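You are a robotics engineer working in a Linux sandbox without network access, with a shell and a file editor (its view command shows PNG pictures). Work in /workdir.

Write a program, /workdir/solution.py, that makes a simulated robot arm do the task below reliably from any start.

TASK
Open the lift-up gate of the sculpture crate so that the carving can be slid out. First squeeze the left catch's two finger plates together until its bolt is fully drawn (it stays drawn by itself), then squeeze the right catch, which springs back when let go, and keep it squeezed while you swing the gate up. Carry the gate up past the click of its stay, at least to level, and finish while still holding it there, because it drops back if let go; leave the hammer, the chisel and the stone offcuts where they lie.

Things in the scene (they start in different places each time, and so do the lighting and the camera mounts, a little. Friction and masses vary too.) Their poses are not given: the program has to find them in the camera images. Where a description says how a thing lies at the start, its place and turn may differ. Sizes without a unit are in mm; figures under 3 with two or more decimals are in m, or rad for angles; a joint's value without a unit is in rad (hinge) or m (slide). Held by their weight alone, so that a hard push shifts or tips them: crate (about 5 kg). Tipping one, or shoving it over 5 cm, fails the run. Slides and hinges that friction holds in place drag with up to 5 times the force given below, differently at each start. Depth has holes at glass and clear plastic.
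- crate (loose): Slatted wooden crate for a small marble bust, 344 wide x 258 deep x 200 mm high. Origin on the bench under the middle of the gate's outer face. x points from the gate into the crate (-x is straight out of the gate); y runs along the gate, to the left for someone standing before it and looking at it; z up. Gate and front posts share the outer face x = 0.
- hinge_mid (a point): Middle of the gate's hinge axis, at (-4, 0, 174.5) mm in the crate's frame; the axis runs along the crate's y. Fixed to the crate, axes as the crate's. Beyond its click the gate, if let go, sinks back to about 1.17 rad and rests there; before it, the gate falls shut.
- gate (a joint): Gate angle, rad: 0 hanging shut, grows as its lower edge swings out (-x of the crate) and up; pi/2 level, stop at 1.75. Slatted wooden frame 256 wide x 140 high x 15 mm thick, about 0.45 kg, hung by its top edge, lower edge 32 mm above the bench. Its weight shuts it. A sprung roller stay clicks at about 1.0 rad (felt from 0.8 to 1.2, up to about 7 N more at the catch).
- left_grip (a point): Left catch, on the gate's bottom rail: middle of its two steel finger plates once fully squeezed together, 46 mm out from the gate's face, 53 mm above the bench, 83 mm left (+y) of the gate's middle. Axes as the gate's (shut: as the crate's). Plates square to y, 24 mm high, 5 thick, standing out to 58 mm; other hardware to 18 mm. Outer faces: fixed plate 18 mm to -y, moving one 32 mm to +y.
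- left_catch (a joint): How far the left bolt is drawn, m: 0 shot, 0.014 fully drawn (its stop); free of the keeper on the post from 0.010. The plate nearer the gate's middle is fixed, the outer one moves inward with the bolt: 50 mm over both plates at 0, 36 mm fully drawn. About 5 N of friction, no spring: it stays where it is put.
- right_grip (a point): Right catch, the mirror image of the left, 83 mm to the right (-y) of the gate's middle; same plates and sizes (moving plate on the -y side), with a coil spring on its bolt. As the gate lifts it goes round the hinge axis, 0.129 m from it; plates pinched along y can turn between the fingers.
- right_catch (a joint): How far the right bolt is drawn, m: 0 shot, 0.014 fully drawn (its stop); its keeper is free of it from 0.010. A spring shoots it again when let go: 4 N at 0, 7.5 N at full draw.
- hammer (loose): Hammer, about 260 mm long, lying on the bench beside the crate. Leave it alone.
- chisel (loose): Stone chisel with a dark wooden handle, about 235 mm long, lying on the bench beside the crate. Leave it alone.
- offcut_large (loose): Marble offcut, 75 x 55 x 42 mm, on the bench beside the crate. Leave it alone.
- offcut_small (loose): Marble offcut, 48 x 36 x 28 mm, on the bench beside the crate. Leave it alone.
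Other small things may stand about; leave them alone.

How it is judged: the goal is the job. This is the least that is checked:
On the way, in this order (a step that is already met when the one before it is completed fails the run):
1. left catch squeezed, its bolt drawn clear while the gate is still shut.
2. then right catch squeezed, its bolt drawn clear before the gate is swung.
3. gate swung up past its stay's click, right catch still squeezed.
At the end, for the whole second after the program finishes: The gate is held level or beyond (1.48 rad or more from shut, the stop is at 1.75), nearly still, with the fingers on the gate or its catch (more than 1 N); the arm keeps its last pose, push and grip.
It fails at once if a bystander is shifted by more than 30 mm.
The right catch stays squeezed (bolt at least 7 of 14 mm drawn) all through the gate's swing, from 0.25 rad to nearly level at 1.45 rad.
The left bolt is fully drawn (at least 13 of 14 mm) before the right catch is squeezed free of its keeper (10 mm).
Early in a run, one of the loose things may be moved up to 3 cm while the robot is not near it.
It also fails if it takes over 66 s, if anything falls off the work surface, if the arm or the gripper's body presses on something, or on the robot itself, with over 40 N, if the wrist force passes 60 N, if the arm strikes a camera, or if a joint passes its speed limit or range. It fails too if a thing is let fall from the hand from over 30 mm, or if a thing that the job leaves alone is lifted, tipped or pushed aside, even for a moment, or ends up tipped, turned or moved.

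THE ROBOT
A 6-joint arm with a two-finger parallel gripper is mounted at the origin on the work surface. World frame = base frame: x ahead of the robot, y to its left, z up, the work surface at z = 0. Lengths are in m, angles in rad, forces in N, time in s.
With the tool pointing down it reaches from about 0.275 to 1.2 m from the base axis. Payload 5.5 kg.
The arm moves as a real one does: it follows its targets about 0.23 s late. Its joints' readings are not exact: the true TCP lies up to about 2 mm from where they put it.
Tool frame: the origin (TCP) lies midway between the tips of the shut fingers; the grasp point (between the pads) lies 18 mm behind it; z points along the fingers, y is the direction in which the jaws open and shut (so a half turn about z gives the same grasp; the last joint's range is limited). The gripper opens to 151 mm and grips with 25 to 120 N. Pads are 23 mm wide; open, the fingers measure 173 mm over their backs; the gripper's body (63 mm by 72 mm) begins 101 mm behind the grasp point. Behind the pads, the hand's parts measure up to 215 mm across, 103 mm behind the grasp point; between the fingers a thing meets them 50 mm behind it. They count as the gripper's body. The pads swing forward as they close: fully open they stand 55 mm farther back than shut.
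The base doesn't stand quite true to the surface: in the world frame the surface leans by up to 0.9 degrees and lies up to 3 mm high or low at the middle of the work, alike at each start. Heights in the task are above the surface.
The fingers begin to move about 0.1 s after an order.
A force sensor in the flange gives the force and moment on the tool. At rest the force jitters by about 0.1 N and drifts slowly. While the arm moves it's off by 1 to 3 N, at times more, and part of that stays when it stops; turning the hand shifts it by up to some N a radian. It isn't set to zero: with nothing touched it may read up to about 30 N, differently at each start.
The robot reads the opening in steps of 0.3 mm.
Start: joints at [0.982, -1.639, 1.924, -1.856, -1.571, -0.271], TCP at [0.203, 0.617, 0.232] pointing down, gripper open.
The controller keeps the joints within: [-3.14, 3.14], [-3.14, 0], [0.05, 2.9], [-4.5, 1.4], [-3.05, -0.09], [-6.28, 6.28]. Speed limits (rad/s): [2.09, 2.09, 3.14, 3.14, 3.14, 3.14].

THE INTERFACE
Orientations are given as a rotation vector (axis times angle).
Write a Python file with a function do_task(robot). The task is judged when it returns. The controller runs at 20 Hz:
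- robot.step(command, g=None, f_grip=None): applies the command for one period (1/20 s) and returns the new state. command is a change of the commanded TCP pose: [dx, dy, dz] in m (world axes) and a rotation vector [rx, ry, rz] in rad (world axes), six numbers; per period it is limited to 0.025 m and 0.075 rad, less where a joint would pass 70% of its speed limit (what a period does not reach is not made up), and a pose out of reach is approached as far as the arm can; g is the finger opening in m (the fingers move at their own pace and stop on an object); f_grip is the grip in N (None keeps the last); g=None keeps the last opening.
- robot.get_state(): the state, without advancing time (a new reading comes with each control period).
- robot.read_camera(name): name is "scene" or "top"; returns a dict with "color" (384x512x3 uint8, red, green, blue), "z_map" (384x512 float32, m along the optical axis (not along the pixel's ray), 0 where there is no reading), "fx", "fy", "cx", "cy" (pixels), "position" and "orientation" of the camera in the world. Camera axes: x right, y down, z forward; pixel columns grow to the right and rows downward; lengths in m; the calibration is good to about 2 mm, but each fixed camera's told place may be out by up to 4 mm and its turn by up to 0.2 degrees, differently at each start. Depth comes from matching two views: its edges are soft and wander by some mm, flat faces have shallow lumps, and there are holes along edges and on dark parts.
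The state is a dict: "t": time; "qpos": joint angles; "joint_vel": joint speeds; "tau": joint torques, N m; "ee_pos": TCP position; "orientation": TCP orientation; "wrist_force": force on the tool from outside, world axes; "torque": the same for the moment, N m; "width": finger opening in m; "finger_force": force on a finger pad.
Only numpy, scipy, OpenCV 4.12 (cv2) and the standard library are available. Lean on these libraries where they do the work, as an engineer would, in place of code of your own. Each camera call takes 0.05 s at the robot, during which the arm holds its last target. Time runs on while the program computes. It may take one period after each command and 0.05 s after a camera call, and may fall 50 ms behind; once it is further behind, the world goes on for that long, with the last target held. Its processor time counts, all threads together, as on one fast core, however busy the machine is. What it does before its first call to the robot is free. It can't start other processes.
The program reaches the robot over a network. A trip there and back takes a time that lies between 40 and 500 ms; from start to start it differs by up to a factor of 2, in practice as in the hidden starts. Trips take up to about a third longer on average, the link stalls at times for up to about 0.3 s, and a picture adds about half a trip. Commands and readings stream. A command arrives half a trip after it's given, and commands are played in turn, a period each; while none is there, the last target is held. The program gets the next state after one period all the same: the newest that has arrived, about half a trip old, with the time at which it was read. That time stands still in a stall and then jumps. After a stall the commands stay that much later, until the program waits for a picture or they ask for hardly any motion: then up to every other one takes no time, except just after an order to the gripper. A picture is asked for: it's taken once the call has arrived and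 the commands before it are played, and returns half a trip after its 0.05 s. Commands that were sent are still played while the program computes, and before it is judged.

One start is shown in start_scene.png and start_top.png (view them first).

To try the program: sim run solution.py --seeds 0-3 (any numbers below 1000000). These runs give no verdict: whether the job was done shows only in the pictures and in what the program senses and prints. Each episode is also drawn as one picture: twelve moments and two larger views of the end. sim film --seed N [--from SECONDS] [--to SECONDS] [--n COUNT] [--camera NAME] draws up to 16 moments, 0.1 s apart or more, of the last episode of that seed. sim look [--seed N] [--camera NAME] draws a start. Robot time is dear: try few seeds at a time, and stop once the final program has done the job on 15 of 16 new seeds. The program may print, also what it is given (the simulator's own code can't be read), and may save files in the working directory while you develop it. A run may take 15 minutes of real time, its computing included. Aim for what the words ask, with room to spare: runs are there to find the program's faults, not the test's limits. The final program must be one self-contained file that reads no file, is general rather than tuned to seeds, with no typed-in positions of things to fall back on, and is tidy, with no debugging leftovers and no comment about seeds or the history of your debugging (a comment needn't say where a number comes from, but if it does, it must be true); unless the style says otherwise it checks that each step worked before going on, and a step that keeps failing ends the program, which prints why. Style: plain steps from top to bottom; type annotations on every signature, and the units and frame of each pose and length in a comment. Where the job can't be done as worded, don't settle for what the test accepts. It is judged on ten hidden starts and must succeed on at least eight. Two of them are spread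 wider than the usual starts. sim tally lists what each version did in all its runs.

View /workdir/start_scene.png

View /workdir/start_top.png

```bash
cd /workdir; ls -la; sim --help; sim run --help; sim look --help; sim film --help; nproc; python3 -c "import matplotlib; print(matplotlib.__version__)"; python3 --version
```

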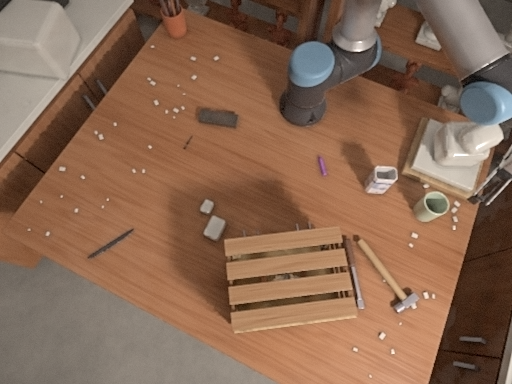

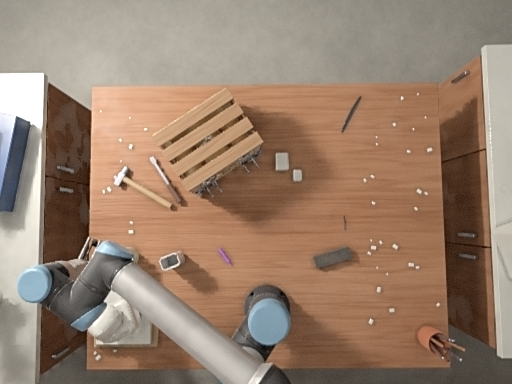

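```text
total 560
drwxr-xr-x  3 agent agent   4096 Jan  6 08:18 .
drwxr-xr-x 23 root  root    4096 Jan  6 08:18 ..
drwxr-xr-x  2 agent agent   4096 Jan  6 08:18 pics
-rw-r--r--  1 agent agent 289348 Jan  1  1970 start_scene.png
-rw-r--r--  1 agent agent 268885 Jan  1  1970 start_top.png
usage: sim [-h] {run,look,film,tally} ...

positional arguments:
  {run,look,film,tally}

options:
  -h, --help            show this help message and exit
usage: sim run [-h] [--seeds SEEDS] [--film] program

positional arguments:
  program

options:
  -h, --help     show this help message and exit
  --seeds SEEDS
  --film
usage: sim look [-h] [--seed SEED] [--camera CAMERA]

options:
  -h, --help       show this help message and exit
  --seed SEED
  --camera CAMERA
usage: sim film [-h] [--seed SEED] [--from START] [--to STOP] [--n N]
                [--camera CAMERA]

options:
  -h, --help       show this help message and exit
  --seed SEED
  --from START
  --to STOP
  --n N
  --camera CAMERA
4
Python 3.13.15
Traceback (most recent call last):
  File "<string>", line 1, in <module>
    import matplotlib; print(matplotlib.__version__)
    ^^^^^^^^^^^^^^^^^
ModuleNotFoundError: No module named 'matplotlib'
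```

```bash
cd /workdir; mkdir -p data; cat > cap.py <<'E'
import pickle, os, time, numpy as np
def do_task(robot):
    s=robot.get_state()
    d={'s':s}
    for n in ('scene','top'):
        d[n]=[robot.read_camera(n) for _ in range(2)]
        print(n,{k:v for k,v in d[n][0].items() if k not in('color','z_map')})
    print(s, robot.get_state())
    k=len(os.listdir('/workdir/data'))
    pickle.dump(d,open(f'/workdir/data/c{k}_{int(time.time()*1000)%100000}.pkl','wb'))
E
sim run cap.py --seeds 0-3; ls data pics
```

```text
seed 0: ran (1.81 s)
  peaks (forces smoothed over 0.04 s; joint_speed as a share of its limit): {'wrist_N': 0.03, 'joint_speed': 0.0}
  printed:
    scene {'fx': 345.52293071997525, 'fy': 345.52293071997525, 'cx': 259.01262940331026, 'cy': 197.1397613271806, 'position': array([0.7878529 , 0.22364246, 1.21868236]), 'orientation': array([-1.53764549, -2.52996774,  0.39110292])}
    top {'fx': 407.8693167625059, 'fy': 407.8693167625059, 'cx': 249.46925638429605, 'cy': 189.73526363909966, 'position': array([0.3650189 , 0.05773289, 1.72207764]), 'orientation': array([-2.17746205,  2.18982706, -0.09649023])}
    {'t': 0.0, 'qpos': array([ 0.98199898, -1.63870038,  1.92420221, -1.85629977, -1.57079995,
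           -0.27100285]), 'joint_vel': array([ 0.00049836, -0.00024767, -0.00212373,  0.00041643, -0.00159882,
           -0.00019872]), 'tau': array([ 2.51050487e-01, -4.01831869e+01, -4.72289626e+01, -4.54653544e+00,
            2.13579144e-02,  2.43449369e-03]), 'ee_pos': array([0.20312043, 0.61746358, 0.23200961]), 'orientation': array([2.54495173e+00, 1.84195746e+00, 4.36293327e-06]), 'wrist_force': array([ 2.89613091,  5.04458981, -8.41640329]), 'torque': array([ 0.12626001, -0.16689345, -0.05519733]), 'finger_force': 0.0, 'width': 0.1508} {'t': 0.475, 'qpos': array([ 0.9819996 , -1.63869931,  1.92420102, -1.85630036, -1.57079894,
           -0.27099855]), 'joint_vel': array([ 1.11411920e-03,  4.59169285e-05,  1.29791022e-03, -5.57944544e-04,
            1.62614982e-03,  7.17933598e-06]), 'tau': array([ 2.39673640e-01, -4.02036035e+01, -4.72378464e+01, -4.54588094e+00,
            2.52803301e-02, -3.10413460e-07]), 'ee_pos': array([0.20312025, 0.61746473, 0.2320098 ]), 'orientation': array([2.54495608e+00, 1.84195348e+00, 4.85376177e-06]), 'wrist_force': array([ 2.91887647,  4.82975759, -8.80338286]), 'torque': array([ 0.11539472, -0.17059058, -0.06246176]), 'finger_force': 0.0, 'width': 0.1508}
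seed 1: ran (2.0 s)
  peaks (forces smoothed over 0.04 s; joint_speed as a share of its limit): {'wrist_N': 0.03, 'joint_speed': 0.0}
  printed:
    scene {'fx': 345.52293071997525, 'fy': 345.52293071997525, 'cx': 259.01262940331026, 'cy': 197.1397613271806, 'position': array([0.78997725, 0.20142362, 1.18236834]), 'orientation': array([-1.64560702, -2.45200772,  0.37684855])}
    top {'fx': 407.8693167625059, 'fy': 407.8693167625059, 'cx': 249.46925638429605, 'cy': 189.73526363909966, 'position': array([0.34986472, 0.06768751, 1.74458365]), 'orientation': array([-2.1568452 ,  2.20054246, -0.10027117])}
    {'t': 0.0, 'qpos': array([ 0.98200034, -1.63869914,  1.92420031, -1.85630112, -1.57079957,
           -0.27099925]), 'joint_vel': array([-0.00027835,  0.00029986, -0.00195807,  0.00083714,  0.00056252,
            0.00078131]), 'tau': array([ 2.52452727e-01, -4.01916662e+01, -4.72257622e+01, -4.54557515e+00,
            2.85034165e-02,  5.86959780e-03]), 'ee_pos': array([0.20312039, 0.61746533, 0.23201026]), 'orientation': array([2.54495464e+00, 1.84195524e+00, 7.10137273e-06]), 'wrist_force': array([ 0.60706991, -5.18117226, -2.18032081]), 'torque': array([-0.04318632,  0.02630853, -0.05251629]), 'finger_force': 0.0, 'width': 0.1508} {'t': 0.6583, 'qpos': array([ 0.98200103, -1.63869975,  1.92420013, -1.85629932, -1.57080128,
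           -0.27100082]), 'joint_vel': array([ 2.91047596e-05,  1.30930323e-03,  1.38875796e-03, -1.42707152e-03,
            1.21855262e-03, -1.23463038e-03]), 'tau': array([ 2.45336105e-01, -4.01969558e+01, -4.72263388e+01, -4.53522030e+00,
            2.60520701e-02, -3.70245241e-04]), 'ee_pos': array([0.20312018, 0.61746455, 0.23201055]), 'orientation': array([2.54495098e+00, 1.84195696e+00, 6.56862147e-06]), 'wrist_force': array([ 0.80096947, -5.23613343, -2.37204372]), 'torque': array([-0.05959578,  0.01691888, -0.0493329 ]), 'finger_force': 0.0, 'width': 0.1508}
seed 2: ran (1.97 s)
  peaks (forces smoothed over 0.04 s; joint_speed as a share of its limit): {'wrist_N': 0.03, 'joint_speed': 0.0}
  printed:
    scene {'fx': 345.52293071997525, 'fy': 345.52293071997525, 'cx': 259.01262940331026, 'cy': 197.1397613271806, 'position': array([0.80786792, 0.22811382, 1.20651491]), 'orientation': array([-1.52929423, -2.5360991 ,  0.41629128])}
    top {'fx': 407.8693167625059, 'fy': 407.8693167625059, 'cx': 249.46925638429605, 'cy': 189.73526363909966, 'position': array([0.35952441, 0.08561777, 1.74760189]), 'orientation': array([-2.20721748,  2.17243124, -0.11961144])}
    {'t': 0.0, 'qpos': array([ 0.98200217, -1.63869909,  1.92420119, -1.85629989, -1.57080105,
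           -0.27099816]), 'joint_vel': array([-4.18416756e-04, -4.01404078e-04, -2.84693176e-04,  1.28913828e-03,
            1.82874108e-05, -1.02460596e-03]), 'tau': array([ 2.51073716e-01, -4.01973661e+01, -4.72292153e+01, -4.54666435e+00,
            2.19446559e-02, -4.80992242e-03]), 'ee_pos': array([0.20311921, 0.61746456, 0.2320095 ]), 'orientation': array([2.54495223e+00, 1.84195493e+00, 4.74922970e-06]), 'wrist_force': array([-0.22120107, -1.66848451, -7.32173368]), 'torque': array([ 0.05842729,  0.10274563, -0.02331746]), 'finger_force': 0.0, 'width': 0.1508} {'t': 0.6417, 'qpos': array([ 0.98199974, -1.63870099,  1.92419837, -1.85630029, -1.57080118,
           -0.2709991 ]), 'joint_vel': array([ 0.00043555,  0.0007664 , -0.00126136,  0.00045421, -0.00059416,
           -0.00025401]), 'tau': array([ 2.52728715e-01, -4.02037670e+01, -4.72264683e+01, -4.54479758e+00,
            2.66151585e-02,  1.34066101e-02]), 'ee_pos': array([0.20312167, 0.6174654 , 0.23201261]), 'orientation': array([2.54495495e+00, 1.84195399e+00, 1.23368403e-05]), 'wrist_force': array([-0.10291679, -1.73582025, -7.26143856]), 'torque': array([ 0.05934541,  0.09808652, -0.0192636 ]), 'finger_force': 0.0, 'width': 0.1508}
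seed 3: ran (1.82 s)
  peaks (forces smoothed over 0.04 s; joint_speed as a share of its limit): {'wrist_N': 0.03, 'joint_speed': 0.0}
  printed:
    scene {'fx': 345.52293071997525, 'fy': 345.52293071997525, 'cx': 259.01262940331026, 'cy': 197.1397613271806, 'position': array([0.80643465, 0.21222853, 1.20773375]), 'orientation': array([-1.57006179, -2.50942455,  0.4012671 ])}
    top {'fx': 407.8693167625059, 'fy': 407.8693167625059, 'cx': 249.46925638429605, 'cy': 189.73526363909966, 'position': array([0.37277919, 0.06870363, 1.74910831]), 'orientation': array([-2.21455996,  2.16344739, -0.06824354])}
    {'t': 0.0, 'qpos': array([ 0.98200085, -1.63869934,  1.92419983, -1.85630005, -1.57079774,
           -0.27099997]), 'joint_vel': array([-0.00060339,  0.00066305, -0.00087603,  0.00151272, -0.00088417,
           -0.00076084]), 'tau': array([ 2.45661641e-01, -4.02069425e+01, -4.72306720e+01, -4.53940980e+00,
            2.49960321e-02, -1.07933369e-03]), 'ee_pos': array([0.20311937, 0.6174657 , 0.23201058]), 'orientation': array([2.54495479e+00, 1.84195773e+00, 5.52701712e-06]), 'wrist_force': array([2.49417862, 0.24081255, 0.72287361]), 'torque': array([-0.00204922, -0.03322428, -0.0090264 ]), 'finger_force': 0.0, 'width': 0.1508} {'t': 0.4917, 'qpos': array([ 0.98199953, -1.63870011,  1.92419936, -1.85630037, -1.57079987,
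           -0.27099941]), 'joint_vel': array([ 8.15896285e-05,  9.24393787e-04, -2.85134843e-04, -1.06330662e-03,
            1.70313572e-04, -1.42581866e-04]), 'tau': array([ 2.36263902e-01, -4.01981926e+01, -4.72284983e+01, -4.54297929e+00,
            2.22346247e-02, -3.03399622e-03]), 'ee_pos': array([0.20312109, 0.61746525, 0.23201141]), 'orientation': array([2.54495534e+00, 1.84195449e+00, 8.99570820e-06]), 'wrist_force': array([2.48003208, 0.12836482, 0.59225074]), 'torque': array([ 0.01016258, -0.0269962 , -0.01479716]), 'finger_force': 0.0, 'width': 0.1508}
4 run
data:
c0_18104.pkl
c1_18155.pkl
c2_18261.pkl
c3_18282.pkl

pics:
```

```bash
cd /workdir; cat > view.py <<'E'
import pickle,glob,cv2,numpy as np
from scipy.spatial.transform import Rotation as R
def cloud(c):
    z=c['z_map']; v,u=np.mgrid[:384,:512]
    p=np.stack([(u-c['cx'])/c['fx']*z,(v-c['cy'])/c['fy']*z,z],-1)
    return p@R.from_rotvec(c['orientation']).as_matrix().T+c['position']
if __name__=='__main__':
  rows=[]
  for f in sorted(glob.glob('data/c*.pkl')):
    d=pickle.load(open(f,'rb')); row=[]
    for n in('scene','top'):
        c=d[n][0]; P=cloud(c)
        h=cv2.applyColorMap(np.clip((P[...,2]+.02)/.26*255,0,255).astype(np.uint8),cv2.COLORMAP_TURBO); h[c['z_map']==0]=0
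        row+=[c['color'][...,::-1],h]
    rows.append(np.hstack(row))
  cv2.imwrite('v.png',np.vstack(rows))
E
python3 view.py
```

View /workdir/v.png

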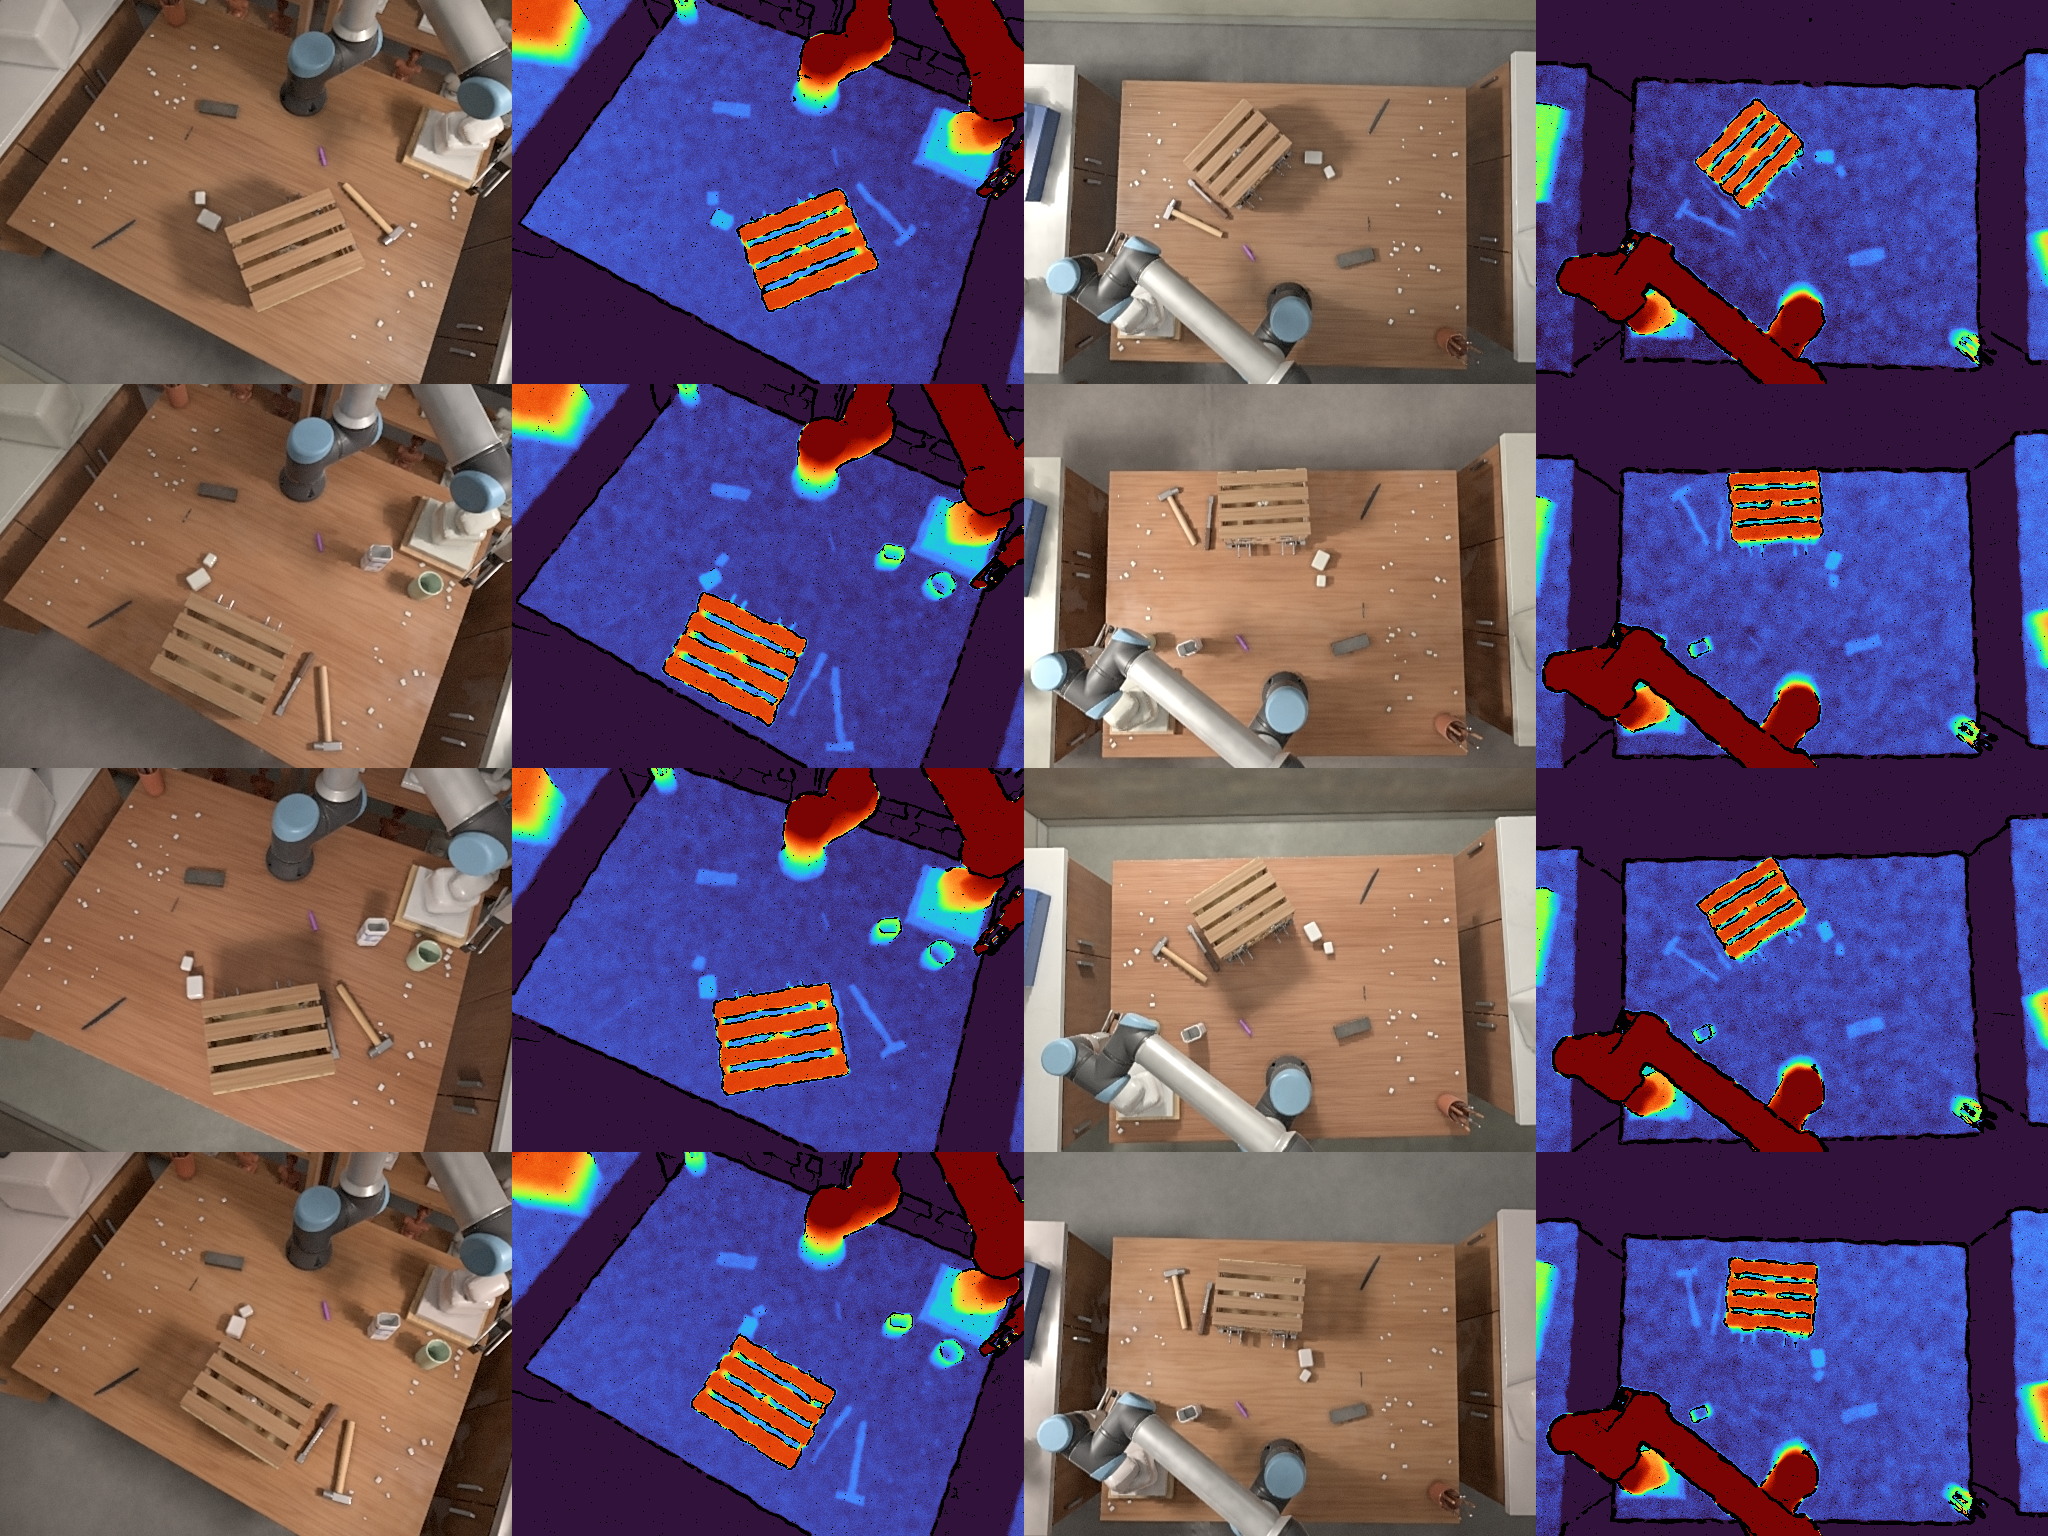

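```bash
cd /workdir; cat > v2.py <<'E'
from view import *
from scipy import ndimage as ni
rows=[];z=[]
for f in sorted(glob.glob('data/c*.pkl')):
    d=pickle.load(open(f,'rb')); row=[]
    for n in('scene','top'):
        c=d[n][0]; P=cloud(c); ok=c['z_map']>0
        m=ok&(abs(P[...,2])<.02)&(P[...,0]>.2)&(P[...,0]<.85)&(abs(P[...,1])<.6)
        Q=P[m]
        for _ in range(3):
            A=np.c_[Q[:,:2],np.ones(len(Q))];pl=np.linalg.lstsq(A,Q[:,2])[0];r=Q[:,2]-A@pl;Q=Q[abs(r)<2.5*r.std()]
        H=P[...,2]-P[...,:2]@pl[:2]-pl[2]
        m=ok&(abs(H-.2)<.012)&(P[...,0]>.3)&(abs(P[...,1])<.55)
        l,k=ni.label(ni.binary_closing(m,iterations=5)); m&=l==np.argmax(np.bincount(l[m]))
        (cx,cy),(w,h),a=cv2.minAreaRect(P[m][:,:2].astype('f4'))
        if w>h: w,h,a=h,w,a+90
        a=np.radians(a); 
        if np.cos(a)*cx+np.sin(a)*cy<0:a+=np.pi
        a=(a+np.pi)%(2*np.pi)-np.pi
        print(f,n,pl.round(4),r.std().round(4),np.round([cx,cy,w,h,np.degrees(a),np.degrees(np.arctan2(cy,cx)),np.median(H[m])],4))
        ex=np.array([np.cos(a),np.sin(a)]);ey=np.array([-ex[1],ex[0]])
        for hh in (.2,.06):
            X,Y=np.mgrid[.16:-.29:-.001,.23:-.23:-.001]
            W=np.array([cx,cy])+X[...,None]*ex+Y[...,None]*ey
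            W=np.dstack([W,W@pl[:2]+pl[2]+hh])
            p=(W-c['position'])@R.from_rotvec(c['orientation']).as_matrix()
            u=p[...,0]/p[...,2]*c['fx']+c['cx'];v=p[...,1]/p[...,2]*c['fy']+c['cy']
            row.append(cv2.remap(c['color'][...,::-1],u.astype('f4'),v.astype('f4'),cv2.INTER_CUBIC))
    rows.append(np.hstack(row))
cv2.imwrite('v.png',np.vstack(rows))
E
python3 v2.py
```

View /workdir/v.png

```text
data/c0_18104.pkl scene [ 0.0069 -0.007  -0.0045] 0.0028 [ 0.6104  0.219   0.2556  0.3393 47.8383 19.7375  0.1991]
data/c0_18104.pkl top [ 0.0053 -0.0064 -0.0056] 0.0051 [ 0.6123  0.2134  0.2554  0.338  49.3987 19.2158  0.199 ]
data/c1_18155.pkl scene [ 0.0027 -0.0039 -0.0056] 0.0029 [0.7495 0.0818 0.2585 0.3446 2.7647 6.2265 0.2001]
data/c1_18155.pkl top [ 0.0082 -0.0042 -0.0024] 0.005 [0.7567 0.0839 0.2537 0.3407 3.4401 6.3248 0.1981]
data/c2_18261.pkl scene [ 0.0067 -0.0037 -0.0059] 0.0027 [ 0.6889  0.1799  0.2552  0.3448 31.2705 14.6349  0.199 ]
data/c2_18261.pkl top [ 0.0039 -0.0016 -0.0013] 0.005 [ 0.6841  0.1854  0.255   0.338  30.4999 15.1596  0.1983]
data/c3_18282.pkl scene [ 0.0059 -0.0025 -0.0043] 0.0028 [ 0.6653  0.1098  0.2563  0.3438 -4.1948  9.3743  0.1987]
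data/c3_18282.pkl top [ 0.0087 -0.0062 -0.002 ] 0.005 [ 0.6708  0.107   0.2586  0.3306 -2.6988  9.0648  0.1988]
```

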